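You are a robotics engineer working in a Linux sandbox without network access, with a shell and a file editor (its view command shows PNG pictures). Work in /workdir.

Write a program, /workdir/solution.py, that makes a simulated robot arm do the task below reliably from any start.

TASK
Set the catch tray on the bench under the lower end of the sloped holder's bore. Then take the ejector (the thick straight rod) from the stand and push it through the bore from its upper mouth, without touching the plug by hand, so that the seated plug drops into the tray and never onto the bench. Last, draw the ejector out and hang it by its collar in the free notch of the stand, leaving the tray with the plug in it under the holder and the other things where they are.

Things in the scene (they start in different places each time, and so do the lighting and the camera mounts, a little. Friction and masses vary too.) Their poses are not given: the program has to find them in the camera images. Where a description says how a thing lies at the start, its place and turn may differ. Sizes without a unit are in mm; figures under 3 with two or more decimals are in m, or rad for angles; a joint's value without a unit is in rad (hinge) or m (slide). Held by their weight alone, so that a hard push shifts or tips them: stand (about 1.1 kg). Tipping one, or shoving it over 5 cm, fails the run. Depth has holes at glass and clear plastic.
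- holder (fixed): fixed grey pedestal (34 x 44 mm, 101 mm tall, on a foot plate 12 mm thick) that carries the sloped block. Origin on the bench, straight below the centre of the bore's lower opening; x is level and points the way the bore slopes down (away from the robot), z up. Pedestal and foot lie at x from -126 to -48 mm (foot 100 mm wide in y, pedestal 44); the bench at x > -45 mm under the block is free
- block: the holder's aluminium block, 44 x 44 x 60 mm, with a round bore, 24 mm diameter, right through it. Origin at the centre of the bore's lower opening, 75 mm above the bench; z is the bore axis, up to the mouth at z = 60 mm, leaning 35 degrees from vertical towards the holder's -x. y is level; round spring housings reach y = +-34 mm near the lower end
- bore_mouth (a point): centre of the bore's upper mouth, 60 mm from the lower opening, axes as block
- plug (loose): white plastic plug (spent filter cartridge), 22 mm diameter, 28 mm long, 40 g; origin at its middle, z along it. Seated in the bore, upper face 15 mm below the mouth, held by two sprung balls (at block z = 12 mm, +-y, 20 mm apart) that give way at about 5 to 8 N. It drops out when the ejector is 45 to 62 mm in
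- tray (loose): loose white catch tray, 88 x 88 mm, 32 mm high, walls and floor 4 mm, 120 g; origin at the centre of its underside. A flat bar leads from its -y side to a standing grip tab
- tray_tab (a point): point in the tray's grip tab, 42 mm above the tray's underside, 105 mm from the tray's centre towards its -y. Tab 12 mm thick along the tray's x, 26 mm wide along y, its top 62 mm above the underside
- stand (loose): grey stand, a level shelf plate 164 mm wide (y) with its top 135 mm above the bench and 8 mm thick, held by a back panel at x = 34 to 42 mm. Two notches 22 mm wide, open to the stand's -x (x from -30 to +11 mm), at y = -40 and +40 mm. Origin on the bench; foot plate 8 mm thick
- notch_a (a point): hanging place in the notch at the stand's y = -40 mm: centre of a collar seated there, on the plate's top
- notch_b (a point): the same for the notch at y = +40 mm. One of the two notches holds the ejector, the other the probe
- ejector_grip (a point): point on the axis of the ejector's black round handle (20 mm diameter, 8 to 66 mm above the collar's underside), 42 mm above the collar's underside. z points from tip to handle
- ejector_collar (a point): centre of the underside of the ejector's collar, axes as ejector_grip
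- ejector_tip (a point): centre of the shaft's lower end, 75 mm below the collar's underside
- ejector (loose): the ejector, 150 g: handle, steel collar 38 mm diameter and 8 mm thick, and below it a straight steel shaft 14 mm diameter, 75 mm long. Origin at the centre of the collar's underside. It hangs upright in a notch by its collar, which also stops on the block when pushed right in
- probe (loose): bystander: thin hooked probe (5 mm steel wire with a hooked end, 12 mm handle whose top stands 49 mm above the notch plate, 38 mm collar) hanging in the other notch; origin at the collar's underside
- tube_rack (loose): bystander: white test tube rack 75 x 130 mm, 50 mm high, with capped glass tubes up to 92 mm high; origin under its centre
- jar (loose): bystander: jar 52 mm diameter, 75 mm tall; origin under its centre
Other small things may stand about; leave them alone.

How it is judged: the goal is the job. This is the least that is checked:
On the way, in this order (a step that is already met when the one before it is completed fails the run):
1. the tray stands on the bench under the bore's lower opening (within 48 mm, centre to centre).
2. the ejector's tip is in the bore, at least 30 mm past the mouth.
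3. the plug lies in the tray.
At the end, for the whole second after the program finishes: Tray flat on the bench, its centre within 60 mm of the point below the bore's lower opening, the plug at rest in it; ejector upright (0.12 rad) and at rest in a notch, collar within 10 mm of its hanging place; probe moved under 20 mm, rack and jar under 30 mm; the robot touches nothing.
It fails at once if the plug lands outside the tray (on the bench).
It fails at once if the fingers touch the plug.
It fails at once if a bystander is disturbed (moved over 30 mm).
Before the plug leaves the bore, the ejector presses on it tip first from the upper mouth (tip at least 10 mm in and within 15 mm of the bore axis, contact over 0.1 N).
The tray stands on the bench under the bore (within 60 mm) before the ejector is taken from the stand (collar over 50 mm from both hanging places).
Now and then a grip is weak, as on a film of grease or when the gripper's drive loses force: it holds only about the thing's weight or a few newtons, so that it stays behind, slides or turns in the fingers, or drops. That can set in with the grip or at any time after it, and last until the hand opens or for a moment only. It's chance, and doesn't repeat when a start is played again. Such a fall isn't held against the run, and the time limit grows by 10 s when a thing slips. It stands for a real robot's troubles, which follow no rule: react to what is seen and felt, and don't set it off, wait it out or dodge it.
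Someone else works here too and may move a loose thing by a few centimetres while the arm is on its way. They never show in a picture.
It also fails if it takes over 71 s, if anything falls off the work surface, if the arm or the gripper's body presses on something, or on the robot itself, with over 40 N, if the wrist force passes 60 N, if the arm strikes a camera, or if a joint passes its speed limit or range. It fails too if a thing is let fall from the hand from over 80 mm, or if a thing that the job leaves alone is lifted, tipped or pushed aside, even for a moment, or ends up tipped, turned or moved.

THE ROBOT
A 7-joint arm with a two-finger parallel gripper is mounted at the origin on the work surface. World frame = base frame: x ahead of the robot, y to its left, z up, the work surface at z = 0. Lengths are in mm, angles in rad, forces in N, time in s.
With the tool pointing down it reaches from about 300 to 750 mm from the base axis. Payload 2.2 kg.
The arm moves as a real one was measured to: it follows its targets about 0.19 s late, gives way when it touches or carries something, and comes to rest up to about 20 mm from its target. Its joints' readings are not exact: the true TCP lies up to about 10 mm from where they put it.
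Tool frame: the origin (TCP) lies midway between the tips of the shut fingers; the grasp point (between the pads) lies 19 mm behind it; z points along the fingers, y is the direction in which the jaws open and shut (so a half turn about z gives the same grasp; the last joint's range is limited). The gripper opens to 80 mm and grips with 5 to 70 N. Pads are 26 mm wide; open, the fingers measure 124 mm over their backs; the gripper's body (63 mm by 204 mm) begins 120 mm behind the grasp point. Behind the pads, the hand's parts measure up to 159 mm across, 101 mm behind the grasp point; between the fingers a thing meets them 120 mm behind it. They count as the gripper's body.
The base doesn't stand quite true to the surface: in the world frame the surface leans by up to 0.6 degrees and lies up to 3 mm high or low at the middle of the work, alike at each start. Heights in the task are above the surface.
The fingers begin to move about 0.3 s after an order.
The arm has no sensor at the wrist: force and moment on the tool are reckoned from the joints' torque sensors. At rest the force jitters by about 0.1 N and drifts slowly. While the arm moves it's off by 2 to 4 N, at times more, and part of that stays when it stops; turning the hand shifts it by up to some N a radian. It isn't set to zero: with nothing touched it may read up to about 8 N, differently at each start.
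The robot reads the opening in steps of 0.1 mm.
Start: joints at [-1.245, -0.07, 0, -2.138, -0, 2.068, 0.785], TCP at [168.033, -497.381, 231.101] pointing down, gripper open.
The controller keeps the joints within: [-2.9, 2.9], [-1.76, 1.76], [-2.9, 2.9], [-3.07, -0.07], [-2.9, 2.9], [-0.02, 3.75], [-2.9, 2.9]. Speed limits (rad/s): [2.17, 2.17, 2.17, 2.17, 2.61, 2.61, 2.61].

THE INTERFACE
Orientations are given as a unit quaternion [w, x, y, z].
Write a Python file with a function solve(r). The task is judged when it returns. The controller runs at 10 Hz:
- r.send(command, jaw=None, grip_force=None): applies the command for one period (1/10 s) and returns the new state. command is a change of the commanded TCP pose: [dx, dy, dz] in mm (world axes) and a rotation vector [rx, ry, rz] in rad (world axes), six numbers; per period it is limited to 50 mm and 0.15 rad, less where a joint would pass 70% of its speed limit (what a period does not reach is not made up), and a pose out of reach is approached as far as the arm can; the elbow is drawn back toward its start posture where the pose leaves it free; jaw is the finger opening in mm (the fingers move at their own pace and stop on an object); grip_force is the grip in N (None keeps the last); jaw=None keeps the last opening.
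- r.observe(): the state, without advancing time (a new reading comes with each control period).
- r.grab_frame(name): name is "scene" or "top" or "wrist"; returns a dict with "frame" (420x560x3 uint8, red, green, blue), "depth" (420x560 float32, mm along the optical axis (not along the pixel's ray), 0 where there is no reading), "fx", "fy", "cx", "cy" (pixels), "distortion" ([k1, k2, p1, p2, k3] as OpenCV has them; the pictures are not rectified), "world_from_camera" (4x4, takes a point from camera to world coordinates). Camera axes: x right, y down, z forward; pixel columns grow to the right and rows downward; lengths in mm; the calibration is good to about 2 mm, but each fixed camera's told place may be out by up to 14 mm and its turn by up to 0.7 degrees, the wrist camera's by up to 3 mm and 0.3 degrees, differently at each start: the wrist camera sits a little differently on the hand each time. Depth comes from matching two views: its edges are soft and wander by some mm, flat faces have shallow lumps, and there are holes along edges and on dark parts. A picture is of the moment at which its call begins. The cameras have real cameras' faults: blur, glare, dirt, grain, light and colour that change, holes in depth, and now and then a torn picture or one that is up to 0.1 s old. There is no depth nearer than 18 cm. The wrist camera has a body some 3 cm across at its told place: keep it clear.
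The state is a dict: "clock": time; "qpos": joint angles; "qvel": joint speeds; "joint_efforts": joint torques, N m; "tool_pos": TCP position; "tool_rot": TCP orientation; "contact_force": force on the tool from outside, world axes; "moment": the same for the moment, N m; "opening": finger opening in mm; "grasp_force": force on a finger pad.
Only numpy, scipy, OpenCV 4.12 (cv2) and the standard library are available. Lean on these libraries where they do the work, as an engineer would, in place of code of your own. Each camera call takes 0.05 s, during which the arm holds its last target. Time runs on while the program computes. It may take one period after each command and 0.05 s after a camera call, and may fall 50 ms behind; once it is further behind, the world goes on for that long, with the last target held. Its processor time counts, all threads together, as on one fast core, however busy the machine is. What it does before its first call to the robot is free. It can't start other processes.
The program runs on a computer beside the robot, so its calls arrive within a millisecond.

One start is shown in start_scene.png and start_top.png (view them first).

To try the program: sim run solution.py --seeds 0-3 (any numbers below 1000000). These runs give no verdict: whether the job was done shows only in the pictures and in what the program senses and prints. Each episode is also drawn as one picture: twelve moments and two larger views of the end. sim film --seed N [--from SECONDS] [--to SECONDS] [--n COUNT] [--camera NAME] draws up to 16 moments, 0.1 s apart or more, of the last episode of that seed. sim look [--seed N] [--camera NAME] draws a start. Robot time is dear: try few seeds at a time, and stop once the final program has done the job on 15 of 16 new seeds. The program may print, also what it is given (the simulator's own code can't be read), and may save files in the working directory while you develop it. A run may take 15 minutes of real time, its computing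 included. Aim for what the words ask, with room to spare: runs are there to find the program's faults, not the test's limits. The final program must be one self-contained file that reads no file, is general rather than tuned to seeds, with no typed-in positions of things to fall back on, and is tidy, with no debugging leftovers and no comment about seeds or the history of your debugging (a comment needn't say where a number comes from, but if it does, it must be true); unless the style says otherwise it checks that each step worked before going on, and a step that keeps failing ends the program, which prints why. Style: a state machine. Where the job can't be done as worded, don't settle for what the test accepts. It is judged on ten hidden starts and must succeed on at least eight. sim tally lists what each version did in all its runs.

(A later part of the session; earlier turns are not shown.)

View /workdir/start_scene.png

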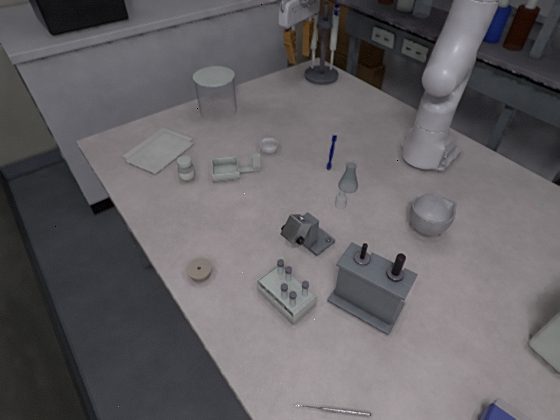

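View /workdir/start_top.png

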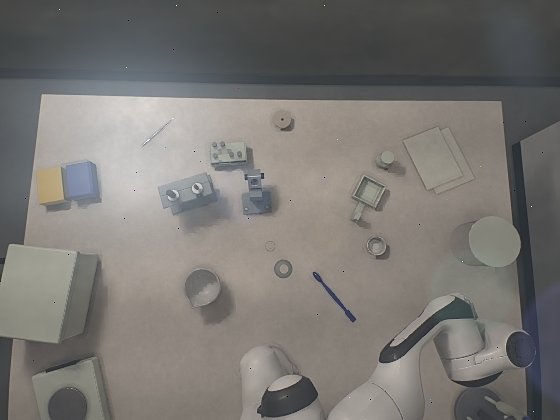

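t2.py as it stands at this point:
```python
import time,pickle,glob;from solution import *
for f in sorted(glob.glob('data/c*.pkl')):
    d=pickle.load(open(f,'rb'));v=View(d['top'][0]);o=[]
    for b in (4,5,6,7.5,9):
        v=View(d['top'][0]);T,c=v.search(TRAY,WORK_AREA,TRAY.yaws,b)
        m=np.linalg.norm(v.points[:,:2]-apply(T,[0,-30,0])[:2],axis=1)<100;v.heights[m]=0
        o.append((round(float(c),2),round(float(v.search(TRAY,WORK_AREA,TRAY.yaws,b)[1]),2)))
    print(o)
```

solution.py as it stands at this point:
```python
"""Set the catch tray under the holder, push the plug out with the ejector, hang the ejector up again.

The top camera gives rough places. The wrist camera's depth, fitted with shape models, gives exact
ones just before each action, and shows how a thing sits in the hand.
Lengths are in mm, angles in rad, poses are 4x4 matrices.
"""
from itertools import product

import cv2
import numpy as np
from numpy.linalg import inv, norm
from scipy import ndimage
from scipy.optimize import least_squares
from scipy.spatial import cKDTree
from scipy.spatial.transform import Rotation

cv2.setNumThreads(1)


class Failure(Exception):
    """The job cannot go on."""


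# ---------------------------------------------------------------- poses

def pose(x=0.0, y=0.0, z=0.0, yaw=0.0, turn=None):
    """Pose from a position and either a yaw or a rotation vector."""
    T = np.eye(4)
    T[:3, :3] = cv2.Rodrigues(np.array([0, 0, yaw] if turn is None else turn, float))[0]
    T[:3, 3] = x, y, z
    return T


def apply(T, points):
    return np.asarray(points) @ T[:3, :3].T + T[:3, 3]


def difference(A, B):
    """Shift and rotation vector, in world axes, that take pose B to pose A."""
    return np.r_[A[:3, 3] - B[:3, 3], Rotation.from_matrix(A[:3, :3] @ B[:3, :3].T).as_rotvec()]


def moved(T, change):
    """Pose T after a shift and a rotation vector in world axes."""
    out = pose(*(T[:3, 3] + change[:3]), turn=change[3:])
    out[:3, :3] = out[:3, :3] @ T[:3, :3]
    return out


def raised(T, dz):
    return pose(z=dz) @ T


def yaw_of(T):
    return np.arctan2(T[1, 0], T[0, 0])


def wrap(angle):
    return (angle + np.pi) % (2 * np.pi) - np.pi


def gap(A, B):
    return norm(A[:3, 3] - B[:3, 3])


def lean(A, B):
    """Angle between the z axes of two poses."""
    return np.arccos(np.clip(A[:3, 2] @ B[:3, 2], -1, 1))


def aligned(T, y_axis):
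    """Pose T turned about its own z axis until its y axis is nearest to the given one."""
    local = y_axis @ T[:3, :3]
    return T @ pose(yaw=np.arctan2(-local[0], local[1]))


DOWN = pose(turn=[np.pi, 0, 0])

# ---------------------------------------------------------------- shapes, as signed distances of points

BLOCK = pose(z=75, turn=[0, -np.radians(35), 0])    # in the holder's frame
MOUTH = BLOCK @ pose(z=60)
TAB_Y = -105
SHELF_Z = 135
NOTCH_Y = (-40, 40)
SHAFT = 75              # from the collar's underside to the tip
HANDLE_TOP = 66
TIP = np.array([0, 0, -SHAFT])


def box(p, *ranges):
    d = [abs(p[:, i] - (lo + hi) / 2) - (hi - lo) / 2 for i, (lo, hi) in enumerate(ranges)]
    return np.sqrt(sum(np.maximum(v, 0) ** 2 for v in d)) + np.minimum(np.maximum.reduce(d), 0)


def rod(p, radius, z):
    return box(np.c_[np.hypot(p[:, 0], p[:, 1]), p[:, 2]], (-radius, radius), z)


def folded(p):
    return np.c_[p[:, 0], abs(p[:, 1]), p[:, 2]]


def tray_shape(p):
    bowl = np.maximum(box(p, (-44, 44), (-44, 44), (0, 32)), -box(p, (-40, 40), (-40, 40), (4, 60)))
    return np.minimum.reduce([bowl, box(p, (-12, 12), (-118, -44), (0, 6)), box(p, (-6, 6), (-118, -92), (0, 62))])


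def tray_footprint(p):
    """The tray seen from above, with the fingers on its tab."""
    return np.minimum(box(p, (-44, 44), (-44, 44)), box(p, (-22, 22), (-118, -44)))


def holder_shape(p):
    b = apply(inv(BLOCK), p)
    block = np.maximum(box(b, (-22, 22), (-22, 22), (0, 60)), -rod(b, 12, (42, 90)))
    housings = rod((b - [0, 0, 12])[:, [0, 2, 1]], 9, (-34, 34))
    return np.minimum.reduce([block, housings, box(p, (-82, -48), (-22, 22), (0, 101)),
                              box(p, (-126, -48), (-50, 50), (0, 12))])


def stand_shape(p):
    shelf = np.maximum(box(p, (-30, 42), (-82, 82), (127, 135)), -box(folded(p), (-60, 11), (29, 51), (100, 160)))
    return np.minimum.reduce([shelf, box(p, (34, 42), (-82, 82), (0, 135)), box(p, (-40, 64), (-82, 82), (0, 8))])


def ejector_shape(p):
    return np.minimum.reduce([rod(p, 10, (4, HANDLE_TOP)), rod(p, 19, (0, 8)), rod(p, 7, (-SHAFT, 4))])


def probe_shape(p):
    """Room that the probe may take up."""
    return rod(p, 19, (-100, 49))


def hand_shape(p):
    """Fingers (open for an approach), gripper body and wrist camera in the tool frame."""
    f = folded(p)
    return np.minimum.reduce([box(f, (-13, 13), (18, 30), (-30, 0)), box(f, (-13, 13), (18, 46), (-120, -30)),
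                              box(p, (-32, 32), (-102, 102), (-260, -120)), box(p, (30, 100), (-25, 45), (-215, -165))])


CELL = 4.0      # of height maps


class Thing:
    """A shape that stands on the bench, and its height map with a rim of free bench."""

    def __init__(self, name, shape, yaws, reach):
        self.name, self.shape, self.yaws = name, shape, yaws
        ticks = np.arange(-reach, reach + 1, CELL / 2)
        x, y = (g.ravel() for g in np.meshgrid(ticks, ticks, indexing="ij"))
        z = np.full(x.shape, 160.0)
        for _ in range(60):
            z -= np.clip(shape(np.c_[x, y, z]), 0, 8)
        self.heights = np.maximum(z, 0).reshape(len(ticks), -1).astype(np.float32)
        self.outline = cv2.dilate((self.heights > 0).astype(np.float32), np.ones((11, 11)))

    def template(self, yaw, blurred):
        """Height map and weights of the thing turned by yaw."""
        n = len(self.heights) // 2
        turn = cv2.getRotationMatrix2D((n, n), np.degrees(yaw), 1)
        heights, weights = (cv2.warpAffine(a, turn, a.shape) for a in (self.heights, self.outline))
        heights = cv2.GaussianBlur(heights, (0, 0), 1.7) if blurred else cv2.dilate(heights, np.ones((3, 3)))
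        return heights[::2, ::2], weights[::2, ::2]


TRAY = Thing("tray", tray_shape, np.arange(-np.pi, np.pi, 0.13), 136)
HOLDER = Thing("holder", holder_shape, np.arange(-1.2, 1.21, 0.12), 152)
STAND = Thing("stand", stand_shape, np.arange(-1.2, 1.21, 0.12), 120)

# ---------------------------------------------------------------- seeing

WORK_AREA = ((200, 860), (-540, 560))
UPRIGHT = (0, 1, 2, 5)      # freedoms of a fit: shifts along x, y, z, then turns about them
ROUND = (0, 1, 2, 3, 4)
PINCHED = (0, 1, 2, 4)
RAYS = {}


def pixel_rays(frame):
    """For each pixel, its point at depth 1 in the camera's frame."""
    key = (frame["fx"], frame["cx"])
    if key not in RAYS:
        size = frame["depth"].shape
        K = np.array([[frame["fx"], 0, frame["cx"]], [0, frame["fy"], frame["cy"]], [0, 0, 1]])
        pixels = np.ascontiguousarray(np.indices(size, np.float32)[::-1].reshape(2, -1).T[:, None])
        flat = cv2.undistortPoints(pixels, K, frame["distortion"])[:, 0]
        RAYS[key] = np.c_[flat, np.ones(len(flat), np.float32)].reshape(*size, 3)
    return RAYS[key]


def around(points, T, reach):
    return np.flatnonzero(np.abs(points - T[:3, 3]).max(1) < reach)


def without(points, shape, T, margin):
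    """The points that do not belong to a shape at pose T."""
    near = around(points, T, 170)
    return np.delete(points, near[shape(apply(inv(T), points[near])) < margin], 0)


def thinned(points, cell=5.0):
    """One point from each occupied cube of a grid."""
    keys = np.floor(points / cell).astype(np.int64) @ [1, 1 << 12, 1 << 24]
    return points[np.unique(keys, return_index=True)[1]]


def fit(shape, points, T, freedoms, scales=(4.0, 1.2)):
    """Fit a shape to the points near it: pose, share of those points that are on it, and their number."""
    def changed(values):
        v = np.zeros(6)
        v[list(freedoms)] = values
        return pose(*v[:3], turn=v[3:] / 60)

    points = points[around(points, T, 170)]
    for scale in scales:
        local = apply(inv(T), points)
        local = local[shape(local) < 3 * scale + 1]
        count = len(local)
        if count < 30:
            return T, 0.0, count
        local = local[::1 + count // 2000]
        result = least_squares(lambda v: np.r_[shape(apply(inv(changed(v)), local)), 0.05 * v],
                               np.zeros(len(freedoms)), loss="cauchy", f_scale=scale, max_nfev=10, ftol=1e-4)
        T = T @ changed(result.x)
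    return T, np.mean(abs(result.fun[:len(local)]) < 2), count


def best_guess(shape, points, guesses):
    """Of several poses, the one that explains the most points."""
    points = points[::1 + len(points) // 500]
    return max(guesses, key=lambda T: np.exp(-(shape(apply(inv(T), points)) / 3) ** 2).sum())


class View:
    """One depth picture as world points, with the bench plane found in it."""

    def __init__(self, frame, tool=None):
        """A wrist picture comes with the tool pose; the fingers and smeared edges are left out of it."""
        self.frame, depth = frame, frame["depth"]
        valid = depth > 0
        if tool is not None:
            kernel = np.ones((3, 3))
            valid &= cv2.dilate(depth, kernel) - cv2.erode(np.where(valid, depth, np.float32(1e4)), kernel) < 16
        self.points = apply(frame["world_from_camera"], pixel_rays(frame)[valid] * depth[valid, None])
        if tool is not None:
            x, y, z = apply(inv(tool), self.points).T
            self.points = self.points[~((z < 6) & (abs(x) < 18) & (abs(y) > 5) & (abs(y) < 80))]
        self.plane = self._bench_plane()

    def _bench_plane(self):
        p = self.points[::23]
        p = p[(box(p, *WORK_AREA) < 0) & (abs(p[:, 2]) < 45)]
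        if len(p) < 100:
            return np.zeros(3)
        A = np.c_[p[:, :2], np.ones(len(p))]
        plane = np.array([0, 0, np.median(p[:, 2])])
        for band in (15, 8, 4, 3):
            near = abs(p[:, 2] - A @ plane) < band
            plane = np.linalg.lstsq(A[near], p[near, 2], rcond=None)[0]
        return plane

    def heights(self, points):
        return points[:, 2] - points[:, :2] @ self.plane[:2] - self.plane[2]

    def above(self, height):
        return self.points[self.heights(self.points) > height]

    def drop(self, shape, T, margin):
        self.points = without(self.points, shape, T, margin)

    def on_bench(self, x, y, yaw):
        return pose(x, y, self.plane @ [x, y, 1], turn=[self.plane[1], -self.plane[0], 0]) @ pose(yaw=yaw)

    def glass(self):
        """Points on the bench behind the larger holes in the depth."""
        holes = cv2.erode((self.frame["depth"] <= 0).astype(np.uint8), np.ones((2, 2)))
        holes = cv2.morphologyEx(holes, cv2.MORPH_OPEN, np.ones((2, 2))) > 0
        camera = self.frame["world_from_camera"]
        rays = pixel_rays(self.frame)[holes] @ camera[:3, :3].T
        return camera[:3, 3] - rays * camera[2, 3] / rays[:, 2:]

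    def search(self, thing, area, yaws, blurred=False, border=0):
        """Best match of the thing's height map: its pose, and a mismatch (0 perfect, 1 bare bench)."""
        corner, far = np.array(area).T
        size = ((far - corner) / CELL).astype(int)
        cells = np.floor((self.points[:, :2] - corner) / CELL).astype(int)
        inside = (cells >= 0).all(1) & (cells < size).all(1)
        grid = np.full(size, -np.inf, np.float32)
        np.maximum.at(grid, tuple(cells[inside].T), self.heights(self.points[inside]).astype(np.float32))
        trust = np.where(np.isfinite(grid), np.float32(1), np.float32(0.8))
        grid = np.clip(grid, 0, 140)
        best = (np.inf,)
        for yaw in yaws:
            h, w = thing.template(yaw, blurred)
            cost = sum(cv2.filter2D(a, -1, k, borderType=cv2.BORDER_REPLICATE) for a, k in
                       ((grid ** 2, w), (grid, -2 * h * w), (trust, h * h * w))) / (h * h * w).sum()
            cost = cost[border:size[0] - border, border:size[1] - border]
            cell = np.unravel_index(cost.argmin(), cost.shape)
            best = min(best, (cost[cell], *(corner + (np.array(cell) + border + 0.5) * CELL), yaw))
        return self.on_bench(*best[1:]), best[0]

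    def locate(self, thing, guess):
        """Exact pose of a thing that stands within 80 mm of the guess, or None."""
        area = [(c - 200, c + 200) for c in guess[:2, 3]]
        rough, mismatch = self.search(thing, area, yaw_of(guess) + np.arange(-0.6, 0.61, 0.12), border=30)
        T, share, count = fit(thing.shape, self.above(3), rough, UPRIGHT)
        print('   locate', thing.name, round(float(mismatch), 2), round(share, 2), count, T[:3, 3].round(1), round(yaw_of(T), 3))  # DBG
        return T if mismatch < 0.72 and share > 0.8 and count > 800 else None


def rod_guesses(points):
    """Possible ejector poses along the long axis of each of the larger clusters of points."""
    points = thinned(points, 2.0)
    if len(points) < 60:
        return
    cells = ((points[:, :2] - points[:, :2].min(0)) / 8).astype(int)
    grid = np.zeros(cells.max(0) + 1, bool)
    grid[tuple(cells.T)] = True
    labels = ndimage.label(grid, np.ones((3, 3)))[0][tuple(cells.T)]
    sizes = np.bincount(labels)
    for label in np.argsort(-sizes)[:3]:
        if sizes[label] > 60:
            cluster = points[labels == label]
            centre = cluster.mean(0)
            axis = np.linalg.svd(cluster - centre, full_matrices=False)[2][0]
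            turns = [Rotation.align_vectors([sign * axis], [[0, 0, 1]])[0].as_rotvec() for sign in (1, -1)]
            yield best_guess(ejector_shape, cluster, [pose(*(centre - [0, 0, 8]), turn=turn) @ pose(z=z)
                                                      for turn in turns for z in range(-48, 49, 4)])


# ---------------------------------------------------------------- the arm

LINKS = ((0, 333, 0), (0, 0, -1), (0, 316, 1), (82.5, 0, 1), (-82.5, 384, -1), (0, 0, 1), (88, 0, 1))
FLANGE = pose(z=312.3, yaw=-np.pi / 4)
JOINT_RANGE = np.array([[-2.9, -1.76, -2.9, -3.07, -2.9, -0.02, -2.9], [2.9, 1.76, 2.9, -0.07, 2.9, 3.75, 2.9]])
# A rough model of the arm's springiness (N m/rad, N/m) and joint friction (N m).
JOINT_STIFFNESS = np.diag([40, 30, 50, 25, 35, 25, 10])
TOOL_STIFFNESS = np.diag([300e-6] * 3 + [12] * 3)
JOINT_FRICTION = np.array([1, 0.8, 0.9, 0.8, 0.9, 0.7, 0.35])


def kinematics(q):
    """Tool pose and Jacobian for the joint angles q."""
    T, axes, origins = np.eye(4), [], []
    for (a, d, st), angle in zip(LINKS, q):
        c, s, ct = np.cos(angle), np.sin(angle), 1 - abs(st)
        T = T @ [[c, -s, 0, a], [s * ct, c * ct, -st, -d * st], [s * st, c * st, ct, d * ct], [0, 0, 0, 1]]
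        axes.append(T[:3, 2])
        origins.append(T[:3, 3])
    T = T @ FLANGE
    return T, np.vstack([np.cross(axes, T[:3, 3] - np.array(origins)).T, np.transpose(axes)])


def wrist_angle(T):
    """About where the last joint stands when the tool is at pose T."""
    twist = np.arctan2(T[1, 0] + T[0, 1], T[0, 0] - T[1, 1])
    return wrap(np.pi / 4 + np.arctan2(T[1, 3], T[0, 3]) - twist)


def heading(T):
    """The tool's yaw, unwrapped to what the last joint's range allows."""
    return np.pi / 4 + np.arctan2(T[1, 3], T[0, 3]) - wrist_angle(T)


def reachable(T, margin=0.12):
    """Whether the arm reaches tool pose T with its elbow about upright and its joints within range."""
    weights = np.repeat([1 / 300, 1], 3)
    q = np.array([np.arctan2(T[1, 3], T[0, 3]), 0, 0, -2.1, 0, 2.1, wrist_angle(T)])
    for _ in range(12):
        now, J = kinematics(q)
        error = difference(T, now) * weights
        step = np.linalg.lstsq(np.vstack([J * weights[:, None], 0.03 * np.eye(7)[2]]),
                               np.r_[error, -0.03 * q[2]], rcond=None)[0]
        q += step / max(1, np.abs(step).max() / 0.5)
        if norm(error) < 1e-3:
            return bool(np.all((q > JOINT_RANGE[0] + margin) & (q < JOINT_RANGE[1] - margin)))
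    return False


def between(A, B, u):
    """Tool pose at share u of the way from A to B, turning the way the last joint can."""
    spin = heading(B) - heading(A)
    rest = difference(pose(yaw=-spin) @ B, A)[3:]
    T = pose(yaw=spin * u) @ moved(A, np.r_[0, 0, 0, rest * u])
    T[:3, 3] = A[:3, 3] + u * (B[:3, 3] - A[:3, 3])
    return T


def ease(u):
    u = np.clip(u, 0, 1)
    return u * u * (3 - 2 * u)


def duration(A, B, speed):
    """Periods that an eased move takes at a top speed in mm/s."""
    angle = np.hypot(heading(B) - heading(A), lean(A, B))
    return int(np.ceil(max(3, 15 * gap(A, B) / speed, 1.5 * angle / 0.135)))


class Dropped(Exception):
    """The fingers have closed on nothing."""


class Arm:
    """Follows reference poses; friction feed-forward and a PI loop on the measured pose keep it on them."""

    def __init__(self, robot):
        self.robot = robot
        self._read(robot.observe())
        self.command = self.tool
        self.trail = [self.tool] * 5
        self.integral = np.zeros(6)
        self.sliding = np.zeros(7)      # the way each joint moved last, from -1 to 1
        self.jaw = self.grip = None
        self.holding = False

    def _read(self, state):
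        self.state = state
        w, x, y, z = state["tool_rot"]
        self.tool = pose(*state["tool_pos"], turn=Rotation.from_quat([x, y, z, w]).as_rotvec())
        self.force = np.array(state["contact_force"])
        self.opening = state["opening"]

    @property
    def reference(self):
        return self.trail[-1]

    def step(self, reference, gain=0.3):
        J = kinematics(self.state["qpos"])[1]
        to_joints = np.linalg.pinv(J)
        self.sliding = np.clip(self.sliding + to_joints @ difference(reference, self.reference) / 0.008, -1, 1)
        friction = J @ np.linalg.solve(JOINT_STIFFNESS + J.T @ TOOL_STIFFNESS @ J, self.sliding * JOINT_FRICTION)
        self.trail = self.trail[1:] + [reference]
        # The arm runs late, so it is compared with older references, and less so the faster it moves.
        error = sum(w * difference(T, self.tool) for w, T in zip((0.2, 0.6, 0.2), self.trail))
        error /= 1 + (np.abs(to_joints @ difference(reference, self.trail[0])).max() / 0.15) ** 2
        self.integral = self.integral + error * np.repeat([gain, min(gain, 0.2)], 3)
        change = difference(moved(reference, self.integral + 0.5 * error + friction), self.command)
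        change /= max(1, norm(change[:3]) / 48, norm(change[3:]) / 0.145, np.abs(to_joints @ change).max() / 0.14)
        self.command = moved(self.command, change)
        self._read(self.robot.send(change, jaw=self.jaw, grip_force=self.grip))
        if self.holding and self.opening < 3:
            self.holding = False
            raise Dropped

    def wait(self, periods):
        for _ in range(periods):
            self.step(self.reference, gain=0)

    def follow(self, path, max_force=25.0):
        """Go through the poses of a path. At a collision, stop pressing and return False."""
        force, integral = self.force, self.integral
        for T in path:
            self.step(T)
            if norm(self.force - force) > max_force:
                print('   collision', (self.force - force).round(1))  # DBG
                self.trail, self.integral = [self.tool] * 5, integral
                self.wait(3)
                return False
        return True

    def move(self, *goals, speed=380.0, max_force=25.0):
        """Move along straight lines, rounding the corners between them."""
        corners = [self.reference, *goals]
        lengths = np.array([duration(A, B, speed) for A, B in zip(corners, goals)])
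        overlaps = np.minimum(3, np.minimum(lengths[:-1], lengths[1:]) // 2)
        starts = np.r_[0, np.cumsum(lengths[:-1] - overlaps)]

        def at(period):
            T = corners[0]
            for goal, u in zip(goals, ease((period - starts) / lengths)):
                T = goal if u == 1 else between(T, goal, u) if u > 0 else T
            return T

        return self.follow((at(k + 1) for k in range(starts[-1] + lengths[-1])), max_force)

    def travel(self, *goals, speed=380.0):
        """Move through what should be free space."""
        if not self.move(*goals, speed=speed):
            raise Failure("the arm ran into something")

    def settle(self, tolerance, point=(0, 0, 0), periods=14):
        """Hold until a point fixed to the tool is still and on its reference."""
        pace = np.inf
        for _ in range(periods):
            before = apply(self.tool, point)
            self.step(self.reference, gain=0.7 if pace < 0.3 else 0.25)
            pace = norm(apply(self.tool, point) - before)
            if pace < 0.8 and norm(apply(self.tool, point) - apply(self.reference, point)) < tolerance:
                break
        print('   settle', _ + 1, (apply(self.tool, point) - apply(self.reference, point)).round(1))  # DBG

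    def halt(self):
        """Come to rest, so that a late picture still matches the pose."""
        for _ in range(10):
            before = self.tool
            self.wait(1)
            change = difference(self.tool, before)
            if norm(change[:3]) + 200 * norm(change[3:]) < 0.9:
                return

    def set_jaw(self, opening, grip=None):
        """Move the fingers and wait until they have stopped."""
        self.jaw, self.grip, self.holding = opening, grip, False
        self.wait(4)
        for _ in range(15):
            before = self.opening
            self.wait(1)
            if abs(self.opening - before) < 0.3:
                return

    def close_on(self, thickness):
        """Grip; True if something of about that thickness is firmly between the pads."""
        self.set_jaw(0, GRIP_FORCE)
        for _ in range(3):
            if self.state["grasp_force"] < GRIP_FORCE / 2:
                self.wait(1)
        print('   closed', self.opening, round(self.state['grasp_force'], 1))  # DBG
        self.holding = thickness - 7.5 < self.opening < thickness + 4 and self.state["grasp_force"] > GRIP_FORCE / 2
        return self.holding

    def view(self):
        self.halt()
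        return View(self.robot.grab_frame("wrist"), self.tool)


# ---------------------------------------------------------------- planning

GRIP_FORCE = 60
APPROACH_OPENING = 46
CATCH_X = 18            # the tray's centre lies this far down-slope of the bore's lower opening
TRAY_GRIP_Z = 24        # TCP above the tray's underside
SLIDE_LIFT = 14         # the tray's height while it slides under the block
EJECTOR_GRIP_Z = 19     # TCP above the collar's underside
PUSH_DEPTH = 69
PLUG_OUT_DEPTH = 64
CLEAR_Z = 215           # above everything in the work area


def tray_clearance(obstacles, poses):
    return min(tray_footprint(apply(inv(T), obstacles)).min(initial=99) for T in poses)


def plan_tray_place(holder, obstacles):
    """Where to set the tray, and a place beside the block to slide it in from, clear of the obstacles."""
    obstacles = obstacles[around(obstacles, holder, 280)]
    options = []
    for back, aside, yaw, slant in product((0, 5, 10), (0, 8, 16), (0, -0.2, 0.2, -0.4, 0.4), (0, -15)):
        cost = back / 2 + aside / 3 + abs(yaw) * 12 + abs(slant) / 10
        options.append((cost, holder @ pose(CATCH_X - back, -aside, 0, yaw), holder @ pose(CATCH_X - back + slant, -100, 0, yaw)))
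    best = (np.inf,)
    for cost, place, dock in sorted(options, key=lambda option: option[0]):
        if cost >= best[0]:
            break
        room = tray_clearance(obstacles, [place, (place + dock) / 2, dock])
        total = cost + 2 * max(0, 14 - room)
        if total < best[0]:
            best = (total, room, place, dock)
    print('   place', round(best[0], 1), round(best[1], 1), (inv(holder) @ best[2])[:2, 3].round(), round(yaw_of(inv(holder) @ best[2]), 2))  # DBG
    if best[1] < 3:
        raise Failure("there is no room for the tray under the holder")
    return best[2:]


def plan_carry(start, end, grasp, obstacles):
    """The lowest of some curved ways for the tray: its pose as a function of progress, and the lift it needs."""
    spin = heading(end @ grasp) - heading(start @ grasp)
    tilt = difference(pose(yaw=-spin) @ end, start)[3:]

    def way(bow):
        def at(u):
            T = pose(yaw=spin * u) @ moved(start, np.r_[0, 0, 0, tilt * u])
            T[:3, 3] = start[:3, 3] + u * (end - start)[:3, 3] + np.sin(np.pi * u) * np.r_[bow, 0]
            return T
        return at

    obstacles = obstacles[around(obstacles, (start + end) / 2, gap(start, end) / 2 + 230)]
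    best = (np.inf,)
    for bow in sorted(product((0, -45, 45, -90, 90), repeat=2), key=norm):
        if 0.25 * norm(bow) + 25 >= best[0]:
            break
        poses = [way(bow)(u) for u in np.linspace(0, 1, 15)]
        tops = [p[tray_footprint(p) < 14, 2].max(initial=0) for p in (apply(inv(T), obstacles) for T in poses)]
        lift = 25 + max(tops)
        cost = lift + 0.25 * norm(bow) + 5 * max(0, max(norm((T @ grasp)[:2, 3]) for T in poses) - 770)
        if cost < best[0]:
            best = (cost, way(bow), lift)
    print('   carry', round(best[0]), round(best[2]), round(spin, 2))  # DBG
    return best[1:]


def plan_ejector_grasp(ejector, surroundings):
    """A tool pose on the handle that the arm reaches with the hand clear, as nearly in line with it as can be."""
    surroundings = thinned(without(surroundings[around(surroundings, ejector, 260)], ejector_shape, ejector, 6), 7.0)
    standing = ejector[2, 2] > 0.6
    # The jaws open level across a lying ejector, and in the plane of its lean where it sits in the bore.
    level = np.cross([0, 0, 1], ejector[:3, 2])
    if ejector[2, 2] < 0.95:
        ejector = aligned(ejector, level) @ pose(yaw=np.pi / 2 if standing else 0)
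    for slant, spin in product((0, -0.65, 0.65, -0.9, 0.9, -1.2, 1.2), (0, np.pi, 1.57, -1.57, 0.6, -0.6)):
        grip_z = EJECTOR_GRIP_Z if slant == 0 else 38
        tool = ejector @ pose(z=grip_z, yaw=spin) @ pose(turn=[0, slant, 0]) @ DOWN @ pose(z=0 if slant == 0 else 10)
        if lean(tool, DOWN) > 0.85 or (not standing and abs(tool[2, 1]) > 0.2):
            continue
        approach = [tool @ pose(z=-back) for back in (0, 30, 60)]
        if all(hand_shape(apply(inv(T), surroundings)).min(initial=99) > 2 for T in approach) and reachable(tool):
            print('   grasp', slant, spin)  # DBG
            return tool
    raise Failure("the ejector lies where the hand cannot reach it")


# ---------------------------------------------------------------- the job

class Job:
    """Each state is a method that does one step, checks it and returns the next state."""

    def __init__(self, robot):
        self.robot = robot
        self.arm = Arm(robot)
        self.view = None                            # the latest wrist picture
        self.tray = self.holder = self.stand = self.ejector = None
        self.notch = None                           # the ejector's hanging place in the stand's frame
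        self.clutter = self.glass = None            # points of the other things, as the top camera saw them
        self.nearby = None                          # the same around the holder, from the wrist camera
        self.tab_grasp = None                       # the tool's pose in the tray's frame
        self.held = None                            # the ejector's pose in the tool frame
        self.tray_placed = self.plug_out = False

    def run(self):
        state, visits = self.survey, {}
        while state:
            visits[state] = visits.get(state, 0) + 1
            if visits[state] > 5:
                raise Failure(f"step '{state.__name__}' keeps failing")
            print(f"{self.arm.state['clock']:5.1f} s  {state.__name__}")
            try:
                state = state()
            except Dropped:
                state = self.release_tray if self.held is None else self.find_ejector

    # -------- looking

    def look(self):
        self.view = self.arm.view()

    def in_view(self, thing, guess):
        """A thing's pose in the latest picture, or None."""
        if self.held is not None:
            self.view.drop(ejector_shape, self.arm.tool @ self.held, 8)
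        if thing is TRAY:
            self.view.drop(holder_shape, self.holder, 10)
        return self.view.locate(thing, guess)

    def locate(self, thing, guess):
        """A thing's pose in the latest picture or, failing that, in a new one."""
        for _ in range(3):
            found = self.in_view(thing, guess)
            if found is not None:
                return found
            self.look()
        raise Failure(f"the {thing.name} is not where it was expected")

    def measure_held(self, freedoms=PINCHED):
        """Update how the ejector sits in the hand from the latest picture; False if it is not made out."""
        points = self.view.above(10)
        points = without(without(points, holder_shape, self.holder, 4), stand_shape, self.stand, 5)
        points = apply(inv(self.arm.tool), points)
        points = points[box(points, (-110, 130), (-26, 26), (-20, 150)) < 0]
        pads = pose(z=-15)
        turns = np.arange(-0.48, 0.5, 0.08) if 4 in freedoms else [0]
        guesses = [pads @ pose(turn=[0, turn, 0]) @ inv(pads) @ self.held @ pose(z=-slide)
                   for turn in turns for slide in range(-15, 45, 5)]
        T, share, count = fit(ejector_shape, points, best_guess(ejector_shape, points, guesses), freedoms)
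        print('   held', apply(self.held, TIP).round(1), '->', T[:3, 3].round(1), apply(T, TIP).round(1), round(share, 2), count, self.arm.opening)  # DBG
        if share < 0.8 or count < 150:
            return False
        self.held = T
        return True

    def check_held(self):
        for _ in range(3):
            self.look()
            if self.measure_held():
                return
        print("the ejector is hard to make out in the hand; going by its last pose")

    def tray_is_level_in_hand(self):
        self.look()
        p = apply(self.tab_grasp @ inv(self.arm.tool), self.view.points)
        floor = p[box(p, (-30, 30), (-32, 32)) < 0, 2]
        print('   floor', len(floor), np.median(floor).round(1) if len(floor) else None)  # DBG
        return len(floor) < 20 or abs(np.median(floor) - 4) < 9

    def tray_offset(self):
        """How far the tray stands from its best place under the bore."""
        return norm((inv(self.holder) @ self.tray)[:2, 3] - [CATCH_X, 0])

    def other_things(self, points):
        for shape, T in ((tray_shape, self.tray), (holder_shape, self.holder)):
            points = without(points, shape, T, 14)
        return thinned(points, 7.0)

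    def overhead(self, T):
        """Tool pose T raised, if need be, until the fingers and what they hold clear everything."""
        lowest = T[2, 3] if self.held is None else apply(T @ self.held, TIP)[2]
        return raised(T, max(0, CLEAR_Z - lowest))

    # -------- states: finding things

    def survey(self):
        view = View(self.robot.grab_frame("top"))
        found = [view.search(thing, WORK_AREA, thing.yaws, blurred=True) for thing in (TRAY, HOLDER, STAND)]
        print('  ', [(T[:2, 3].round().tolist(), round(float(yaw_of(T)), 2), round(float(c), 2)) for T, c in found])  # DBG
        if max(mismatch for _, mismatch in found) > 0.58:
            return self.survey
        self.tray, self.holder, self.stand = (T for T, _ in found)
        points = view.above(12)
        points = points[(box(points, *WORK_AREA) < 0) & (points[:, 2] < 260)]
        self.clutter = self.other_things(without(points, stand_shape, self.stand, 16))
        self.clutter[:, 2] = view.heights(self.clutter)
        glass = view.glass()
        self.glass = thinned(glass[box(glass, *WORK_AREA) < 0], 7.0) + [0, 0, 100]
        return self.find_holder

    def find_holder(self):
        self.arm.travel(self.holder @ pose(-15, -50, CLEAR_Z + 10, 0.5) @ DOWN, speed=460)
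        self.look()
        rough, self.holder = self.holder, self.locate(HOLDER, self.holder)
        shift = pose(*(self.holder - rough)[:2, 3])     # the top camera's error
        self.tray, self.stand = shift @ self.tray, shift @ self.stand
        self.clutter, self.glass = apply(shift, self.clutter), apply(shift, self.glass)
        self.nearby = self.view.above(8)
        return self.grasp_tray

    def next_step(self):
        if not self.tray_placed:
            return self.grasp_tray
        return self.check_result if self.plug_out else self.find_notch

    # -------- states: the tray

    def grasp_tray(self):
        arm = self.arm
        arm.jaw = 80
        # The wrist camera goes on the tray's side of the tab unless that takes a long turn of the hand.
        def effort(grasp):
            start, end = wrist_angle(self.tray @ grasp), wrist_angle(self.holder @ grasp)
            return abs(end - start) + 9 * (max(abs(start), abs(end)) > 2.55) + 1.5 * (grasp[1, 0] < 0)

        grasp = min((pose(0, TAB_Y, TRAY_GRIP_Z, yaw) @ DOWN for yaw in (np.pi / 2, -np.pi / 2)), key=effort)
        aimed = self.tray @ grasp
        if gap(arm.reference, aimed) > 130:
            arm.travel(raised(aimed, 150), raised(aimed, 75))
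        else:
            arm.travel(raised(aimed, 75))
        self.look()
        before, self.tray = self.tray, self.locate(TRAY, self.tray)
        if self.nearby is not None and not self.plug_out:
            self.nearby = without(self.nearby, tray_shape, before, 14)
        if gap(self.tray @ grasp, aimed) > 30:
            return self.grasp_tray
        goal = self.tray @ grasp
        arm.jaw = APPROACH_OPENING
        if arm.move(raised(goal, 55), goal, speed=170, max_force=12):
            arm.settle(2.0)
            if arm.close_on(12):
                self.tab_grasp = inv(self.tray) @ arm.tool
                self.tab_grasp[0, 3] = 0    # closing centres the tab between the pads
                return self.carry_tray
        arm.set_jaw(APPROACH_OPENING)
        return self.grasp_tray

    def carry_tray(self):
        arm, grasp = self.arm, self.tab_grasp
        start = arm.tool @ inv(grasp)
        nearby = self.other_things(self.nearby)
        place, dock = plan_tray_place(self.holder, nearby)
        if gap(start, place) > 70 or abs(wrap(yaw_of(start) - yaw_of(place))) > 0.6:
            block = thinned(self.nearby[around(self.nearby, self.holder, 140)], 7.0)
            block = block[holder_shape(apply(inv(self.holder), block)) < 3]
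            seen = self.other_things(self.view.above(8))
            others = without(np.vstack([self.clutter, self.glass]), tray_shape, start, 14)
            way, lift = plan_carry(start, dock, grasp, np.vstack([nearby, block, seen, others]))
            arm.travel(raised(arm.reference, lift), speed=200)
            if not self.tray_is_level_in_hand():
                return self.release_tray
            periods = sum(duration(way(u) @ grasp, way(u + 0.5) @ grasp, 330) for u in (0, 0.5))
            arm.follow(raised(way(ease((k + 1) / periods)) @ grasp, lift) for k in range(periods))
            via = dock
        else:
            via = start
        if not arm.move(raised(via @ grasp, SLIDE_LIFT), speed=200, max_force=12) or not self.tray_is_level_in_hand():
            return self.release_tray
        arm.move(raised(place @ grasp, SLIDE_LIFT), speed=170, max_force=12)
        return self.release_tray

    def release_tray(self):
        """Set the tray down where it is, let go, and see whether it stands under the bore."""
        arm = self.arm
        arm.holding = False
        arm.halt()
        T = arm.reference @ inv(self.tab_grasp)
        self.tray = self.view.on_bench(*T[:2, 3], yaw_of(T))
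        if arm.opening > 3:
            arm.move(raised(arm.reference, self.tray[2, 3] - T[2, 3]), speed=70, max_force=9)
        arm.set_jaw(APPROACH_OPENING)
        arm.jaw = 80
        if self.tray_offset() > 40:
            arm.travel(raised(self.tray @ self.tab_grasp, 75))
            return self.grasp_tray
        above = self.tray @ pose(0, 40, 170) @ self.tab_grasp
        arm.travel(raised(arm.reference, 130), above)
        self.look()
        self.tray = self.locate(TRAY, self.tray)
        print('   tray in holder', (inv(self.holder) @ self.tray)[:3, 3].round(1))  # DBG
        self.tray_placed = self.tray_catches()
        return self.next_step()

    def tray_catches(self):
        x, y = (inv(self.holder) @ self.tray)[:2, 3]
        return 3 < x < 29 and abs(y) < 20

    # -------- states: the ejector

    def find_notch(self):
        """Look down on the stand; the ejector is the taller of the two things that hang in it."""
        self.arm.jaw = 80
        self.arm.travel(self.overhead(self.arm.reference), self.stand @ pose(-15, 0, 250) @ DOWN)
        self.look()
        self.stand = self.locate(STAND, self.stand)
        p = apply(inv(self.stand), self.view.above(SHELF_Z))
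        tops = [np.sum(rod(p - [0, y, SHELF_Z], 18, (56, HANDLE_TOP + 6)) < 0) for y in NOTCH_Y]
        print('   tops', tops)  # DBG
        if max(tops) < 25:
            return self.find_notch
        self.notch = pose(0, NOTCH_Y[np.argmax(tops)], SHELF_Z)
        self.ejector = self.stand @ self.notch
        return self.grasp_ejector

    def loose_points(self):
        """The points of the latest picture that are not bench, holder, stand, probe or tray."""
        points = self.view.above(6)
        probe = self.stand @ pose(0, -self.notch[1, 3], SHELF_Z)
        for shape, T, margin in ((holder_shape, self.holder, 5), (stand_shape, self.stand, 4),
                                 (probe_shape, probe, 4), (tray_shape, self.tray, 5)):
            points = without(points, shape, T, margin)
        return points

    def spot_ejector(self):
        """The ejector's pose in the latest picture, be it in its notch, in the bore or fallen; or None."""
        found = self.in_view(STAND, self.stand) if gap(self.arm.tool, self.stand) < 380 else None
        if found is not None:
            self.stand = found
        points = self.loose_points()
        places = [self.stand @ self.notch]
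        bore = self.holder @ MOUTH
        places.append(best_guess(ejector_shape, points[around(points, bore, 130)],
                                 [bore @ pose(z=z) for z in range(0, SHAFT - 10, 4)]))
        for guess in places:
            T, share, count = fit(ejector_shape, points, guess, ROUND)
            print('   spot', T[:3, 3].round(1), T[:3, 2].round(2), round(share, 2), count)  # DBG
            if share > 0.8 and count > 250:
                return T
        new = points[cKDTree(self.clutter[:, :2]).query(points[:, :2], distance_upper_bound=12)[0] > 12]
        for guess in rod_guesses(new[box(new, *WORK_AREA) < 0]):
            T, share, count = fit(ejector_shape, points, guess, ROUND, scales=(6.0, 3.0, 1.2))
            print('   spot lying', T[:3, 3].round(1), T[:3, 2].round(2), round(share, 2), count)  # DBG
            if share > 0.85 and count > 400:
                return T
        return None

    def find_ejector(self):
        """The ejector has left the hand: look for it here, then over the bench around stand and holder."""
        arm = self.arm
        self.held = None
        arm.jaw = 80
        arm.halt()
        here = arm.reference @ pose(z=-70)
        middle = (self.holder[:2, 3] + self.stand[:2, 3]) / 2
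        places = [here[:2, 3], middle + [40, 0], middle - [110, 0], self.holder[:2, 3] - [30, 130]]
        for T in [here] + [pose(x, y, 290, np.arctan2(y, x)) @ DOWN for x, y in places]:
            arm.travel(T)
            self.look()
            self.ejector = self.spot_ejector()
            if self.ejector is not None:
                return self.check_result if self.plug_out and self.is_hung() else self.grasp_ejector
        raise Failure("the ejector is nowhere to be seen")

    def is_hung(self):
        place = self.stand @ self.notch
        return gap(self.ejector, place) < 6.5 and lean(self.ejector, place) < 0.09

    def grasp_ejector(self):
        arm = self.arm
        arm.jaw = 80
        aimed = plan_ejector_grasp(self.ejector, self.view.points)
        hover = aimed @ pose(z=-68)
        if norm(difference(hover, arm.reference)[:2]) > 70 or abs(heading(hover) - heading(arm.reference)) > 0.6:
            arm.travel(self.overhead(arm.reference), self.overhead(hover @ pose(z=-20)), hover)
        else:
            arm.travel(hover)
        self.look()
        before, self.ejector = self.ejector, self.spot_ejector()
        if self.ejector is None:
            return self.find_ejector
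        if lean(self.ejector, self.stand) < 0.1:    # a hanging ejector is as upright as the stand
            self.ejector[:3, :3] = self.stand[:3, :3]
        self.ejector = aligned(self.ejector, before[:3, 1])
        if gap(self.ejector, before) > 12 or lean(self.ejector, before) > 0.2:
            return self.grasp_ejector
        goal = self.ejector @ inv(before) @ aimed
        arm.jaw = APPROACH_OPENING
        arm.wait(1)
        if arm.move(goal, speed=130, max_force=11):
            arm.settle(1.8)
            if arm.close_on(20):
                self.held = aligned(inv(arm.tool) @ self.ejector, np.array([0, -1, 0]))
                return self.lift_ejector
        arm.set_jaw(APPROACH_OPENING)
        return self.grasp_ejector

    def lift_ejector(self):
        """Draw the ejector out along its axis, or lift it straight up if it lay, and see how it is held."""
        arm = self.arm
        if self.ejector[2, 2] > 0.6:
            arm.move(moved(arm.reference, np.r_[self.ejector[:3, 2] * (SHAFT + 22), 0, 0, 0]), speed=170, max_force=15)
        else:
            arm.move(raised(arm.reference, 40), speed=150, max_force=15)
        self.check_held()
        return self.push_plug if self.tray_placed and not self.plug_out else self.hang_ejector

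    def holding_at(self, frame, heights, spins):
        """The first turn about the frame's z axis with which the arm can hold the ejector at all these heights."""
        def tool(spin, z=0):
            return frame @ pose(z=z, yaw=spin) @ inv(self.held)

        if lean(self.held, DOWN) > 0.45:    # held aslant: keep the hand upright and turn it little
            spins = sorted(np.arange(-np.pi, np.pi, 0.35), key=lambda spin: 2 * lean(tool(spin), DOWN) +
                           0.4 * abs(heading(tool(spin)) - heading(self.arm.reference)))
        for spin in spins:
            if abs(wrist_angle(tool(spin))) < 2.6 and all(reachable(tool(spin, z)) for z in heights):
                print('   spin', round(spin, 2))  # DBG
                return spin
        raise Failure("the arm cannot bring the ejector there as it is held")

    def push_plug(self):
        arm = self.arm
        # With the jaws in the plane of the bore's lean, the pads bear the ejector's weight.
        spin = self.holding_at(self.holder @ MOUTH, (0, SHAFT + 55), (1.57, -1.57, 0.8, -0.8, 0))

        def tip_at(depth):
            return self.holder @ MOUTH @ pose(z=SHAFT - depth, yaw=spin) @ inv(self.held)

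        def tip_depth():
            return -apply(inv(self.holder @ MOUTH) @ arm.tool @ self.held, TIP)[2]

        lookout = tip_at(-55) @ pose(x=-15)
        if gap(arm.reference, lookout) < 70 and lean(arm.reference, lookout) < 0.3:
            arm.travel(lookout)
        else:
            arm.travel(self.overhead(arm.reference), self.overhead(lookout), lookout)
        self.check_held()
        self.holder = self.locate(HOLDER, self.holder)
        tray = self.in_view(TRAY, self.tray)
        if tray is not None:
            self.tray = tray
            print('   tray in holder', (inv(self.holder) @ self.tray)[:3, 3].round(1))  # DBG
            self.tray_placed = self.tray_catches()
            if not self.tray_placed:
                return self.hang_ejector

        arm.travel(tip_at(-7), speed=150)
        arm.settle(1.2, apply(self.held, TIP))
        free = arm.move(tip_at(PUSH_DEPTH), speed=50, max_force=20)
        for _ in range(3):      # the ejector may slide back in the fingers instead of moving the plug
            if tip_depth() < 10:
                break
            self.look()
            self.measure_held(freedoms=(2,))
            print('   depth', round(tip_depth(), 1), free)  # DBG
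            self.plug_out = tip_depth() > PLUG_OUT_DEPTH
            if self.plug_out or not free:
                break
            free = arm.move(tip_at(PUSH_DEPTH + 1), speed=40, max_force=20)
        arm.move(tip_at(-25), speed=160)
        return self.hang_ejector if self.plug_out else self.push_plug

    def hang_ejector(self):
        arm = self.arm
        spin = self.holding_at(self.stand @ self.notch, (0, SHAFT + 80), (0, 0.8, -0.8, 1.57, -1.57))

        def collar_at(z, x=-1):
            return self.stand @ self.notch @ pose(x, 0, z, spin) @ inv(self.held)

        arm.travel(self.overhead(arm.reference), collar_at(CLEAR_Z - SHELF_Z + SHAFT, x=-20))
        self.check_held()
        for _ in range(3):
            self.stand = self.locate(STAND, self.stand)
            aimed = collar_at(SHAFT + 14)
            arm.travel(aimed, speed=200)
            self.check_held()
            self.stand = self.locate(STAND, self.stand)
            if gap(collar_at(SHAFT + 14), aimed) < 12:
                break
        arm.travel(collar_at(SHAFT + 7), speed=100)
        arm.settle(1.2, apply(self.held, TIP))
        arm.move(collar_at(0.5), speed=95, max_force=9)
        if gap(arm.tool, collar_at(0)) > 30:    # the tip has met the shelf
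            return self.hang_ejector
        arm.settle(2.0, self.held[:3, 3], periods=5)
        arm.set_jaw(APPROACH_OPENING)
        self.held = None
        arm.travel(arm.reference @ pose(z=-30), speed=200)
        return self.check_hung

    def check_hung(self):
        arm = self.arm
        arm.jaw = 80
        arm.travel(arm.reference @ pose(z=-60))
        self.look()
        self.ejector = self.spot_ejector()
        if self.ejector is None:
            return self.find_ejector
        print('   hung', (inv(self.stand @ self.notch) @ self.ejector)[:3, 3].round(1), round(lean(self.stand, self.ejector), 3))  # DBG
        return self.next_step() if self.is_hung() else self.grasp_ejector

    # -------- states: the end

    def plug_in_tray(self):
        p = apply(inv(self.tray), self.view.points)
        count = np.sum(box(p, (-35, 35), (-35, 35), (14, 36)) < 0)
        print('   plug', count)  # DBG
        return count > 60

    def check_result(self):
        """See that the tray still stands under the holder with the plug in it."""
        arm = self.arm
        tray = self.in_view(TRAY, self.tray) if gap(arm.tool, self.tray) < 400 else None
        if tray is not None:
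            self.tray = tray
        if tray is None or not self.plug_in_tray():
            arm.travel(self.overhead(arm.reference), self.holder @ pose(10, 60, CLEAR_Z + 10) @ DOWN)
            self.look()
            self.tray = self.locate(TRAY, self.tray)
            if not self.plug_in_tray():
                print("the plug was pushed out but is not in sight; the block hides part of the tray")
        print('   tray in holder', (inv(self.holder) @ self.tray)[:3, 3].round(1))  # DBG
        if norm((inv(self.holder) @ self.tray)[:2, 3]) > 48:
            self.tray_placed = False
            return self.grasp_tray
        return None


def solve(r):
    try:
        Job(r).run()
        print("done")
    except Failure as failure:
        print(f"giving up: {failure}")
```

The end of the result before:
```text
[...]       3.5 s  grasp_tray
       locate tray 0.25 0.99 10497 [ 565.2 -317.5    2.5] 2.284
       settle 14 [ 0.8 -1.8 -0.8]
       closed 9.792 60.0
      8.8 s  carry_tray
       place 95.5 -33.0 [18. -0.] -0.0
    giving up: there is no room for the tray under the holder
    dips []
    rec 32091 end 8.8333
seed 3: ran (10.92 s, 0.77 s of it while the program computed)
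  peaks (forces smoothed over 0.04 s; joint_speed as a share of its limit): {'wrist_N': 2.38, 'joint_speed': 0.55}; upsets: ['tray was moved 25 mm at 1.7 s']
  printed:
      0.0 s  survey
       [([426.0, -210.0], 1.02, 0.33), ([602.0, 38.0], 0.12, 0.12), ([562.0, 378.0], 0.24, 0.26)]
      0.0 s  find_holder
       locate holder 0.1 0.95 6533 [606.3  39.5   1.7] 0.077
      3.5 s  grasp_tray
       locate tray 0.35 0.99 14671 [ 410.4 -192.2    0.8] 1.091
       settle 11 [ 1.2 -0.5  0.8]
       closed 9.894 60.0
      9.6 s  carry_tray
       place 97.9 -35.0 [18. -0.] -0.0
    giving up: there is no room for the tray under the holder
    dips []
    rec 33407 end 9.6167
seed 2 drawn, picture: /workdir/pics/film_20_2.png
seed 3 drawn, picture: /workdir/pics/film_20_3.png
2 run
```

```bash
cd /workdir; cat > t3.py <<'E'
import pickle,sys;from solution import *
np.set_printoptions(suppress=True,precision=0)
fr,st=pickle.load(open('data/r32091.pkl','rb'))
v=View(fr[1][2],kinematics(fr[1][1]['qpos'])[0]);T=v.locate(HOLDER,pose(603,46,0,-.24))
p=apply(inv(T),thinned(without(v.above(8),holder_shape,T,14),7));print(p[tray_footprint(p-[18,0,0])<15])
E
python3 t3.py; python3 - <<'E'
s=open('/workdir/solution.py').read()
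s=s.replace("""        trust = np.where(np.isfinite""","""        if blurred:     # the top camera's pixels are as large as the cells, so some cells stay empty
            grid = np.where(np.isfinite(grid), grid, ndimage.median_filter(grid, 3))
        trust = np.where(np.isfinite""")
open('/workdir/solution.py','w').write(s)
E
cat > t2.py <<'E'
import time,pickle,glob;from solution import *
F=[pickle.load(open(f,'rb'))['top'][0] for f in sorted(glob.glob('data/c*.pkl'))]+[pickle.load(open(f,'rb'))[0][0][2] for f in sorted(glob.glob('data/r*.pkl'))]
H=TRAY.heights.copy()
for f in F:
    o=[]
    for k in (1,.8,.65):
        TRAY.heights=np.where(H<40,H*k,H).astype(np.float32)
        v=View(f);T,c=v.search(TRAY,WORK_AREA,TRAY.yaws,True)
        m=np.linalg.norm(v.points[:,:2]-apply(T,[0,-30,0])[:2],axis=1)<100;v.points[m,2]-=v.heights(v.points[m])
        o.append((round(float(c),2),round(float(v.search(TRAY,WORK_AREA,TRAY.yaws,True)[1]),2)))
    print(o)
E
python3 t2.py
```

```text
   locate holder 0.11 0.94 6233 [604.  46.  -0.] -0.239
[[ -22.  -39.    9.]
 [   7.   -3.   12.]
 [   7.   -2.    9.]
 [   8.   18.   14.]
 [ -25.   49.   11.]
 [  16. -108.  223.]
 [ -29.   -2.  221.]
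 [  17.  -76.  224.]
 [  -8.  -89.  243.]
 [  -8.  -89.  246.]
 [  21. -128.  254.]
 [  -9.  -90.  254.]]
[(0.26, 0.62), (0.34, 0.59), (0.45, 0.57)]
[(0.22, 0.62), (0.29, 0.6), (0.34, 0.55)]
[(0.26, 0.62), (0.35, 0.61), (0.31, 0.54)]
[(0.27, 0.6), (0.38, 0.59), (0.4, 0.51)]
[(0.36, 0.6), (0.42, 0.62), (0.39, 0.56)]
[(0.21, 0.59), (0.31, 0.62), (0.42, 0.57)]
[(0.33, 0.61), (0.43, 0.57), (0.38, 0.54)]
[(0.27, 0.61), (0.37, 0.62), (0.41, 0.52)]
[(0.28, 0.57), (0.4, 0.63), (0.38, 0.52)]
[(0.39, 0.59), (0.49, 0.63), (0.46, 0.56)]
[(0.25, 0.63), (0.34, 0.6), (0.45, 0.58)]
[(0.26, 0.62), (0.33, 0.59), (0.32, 0.55)]
```

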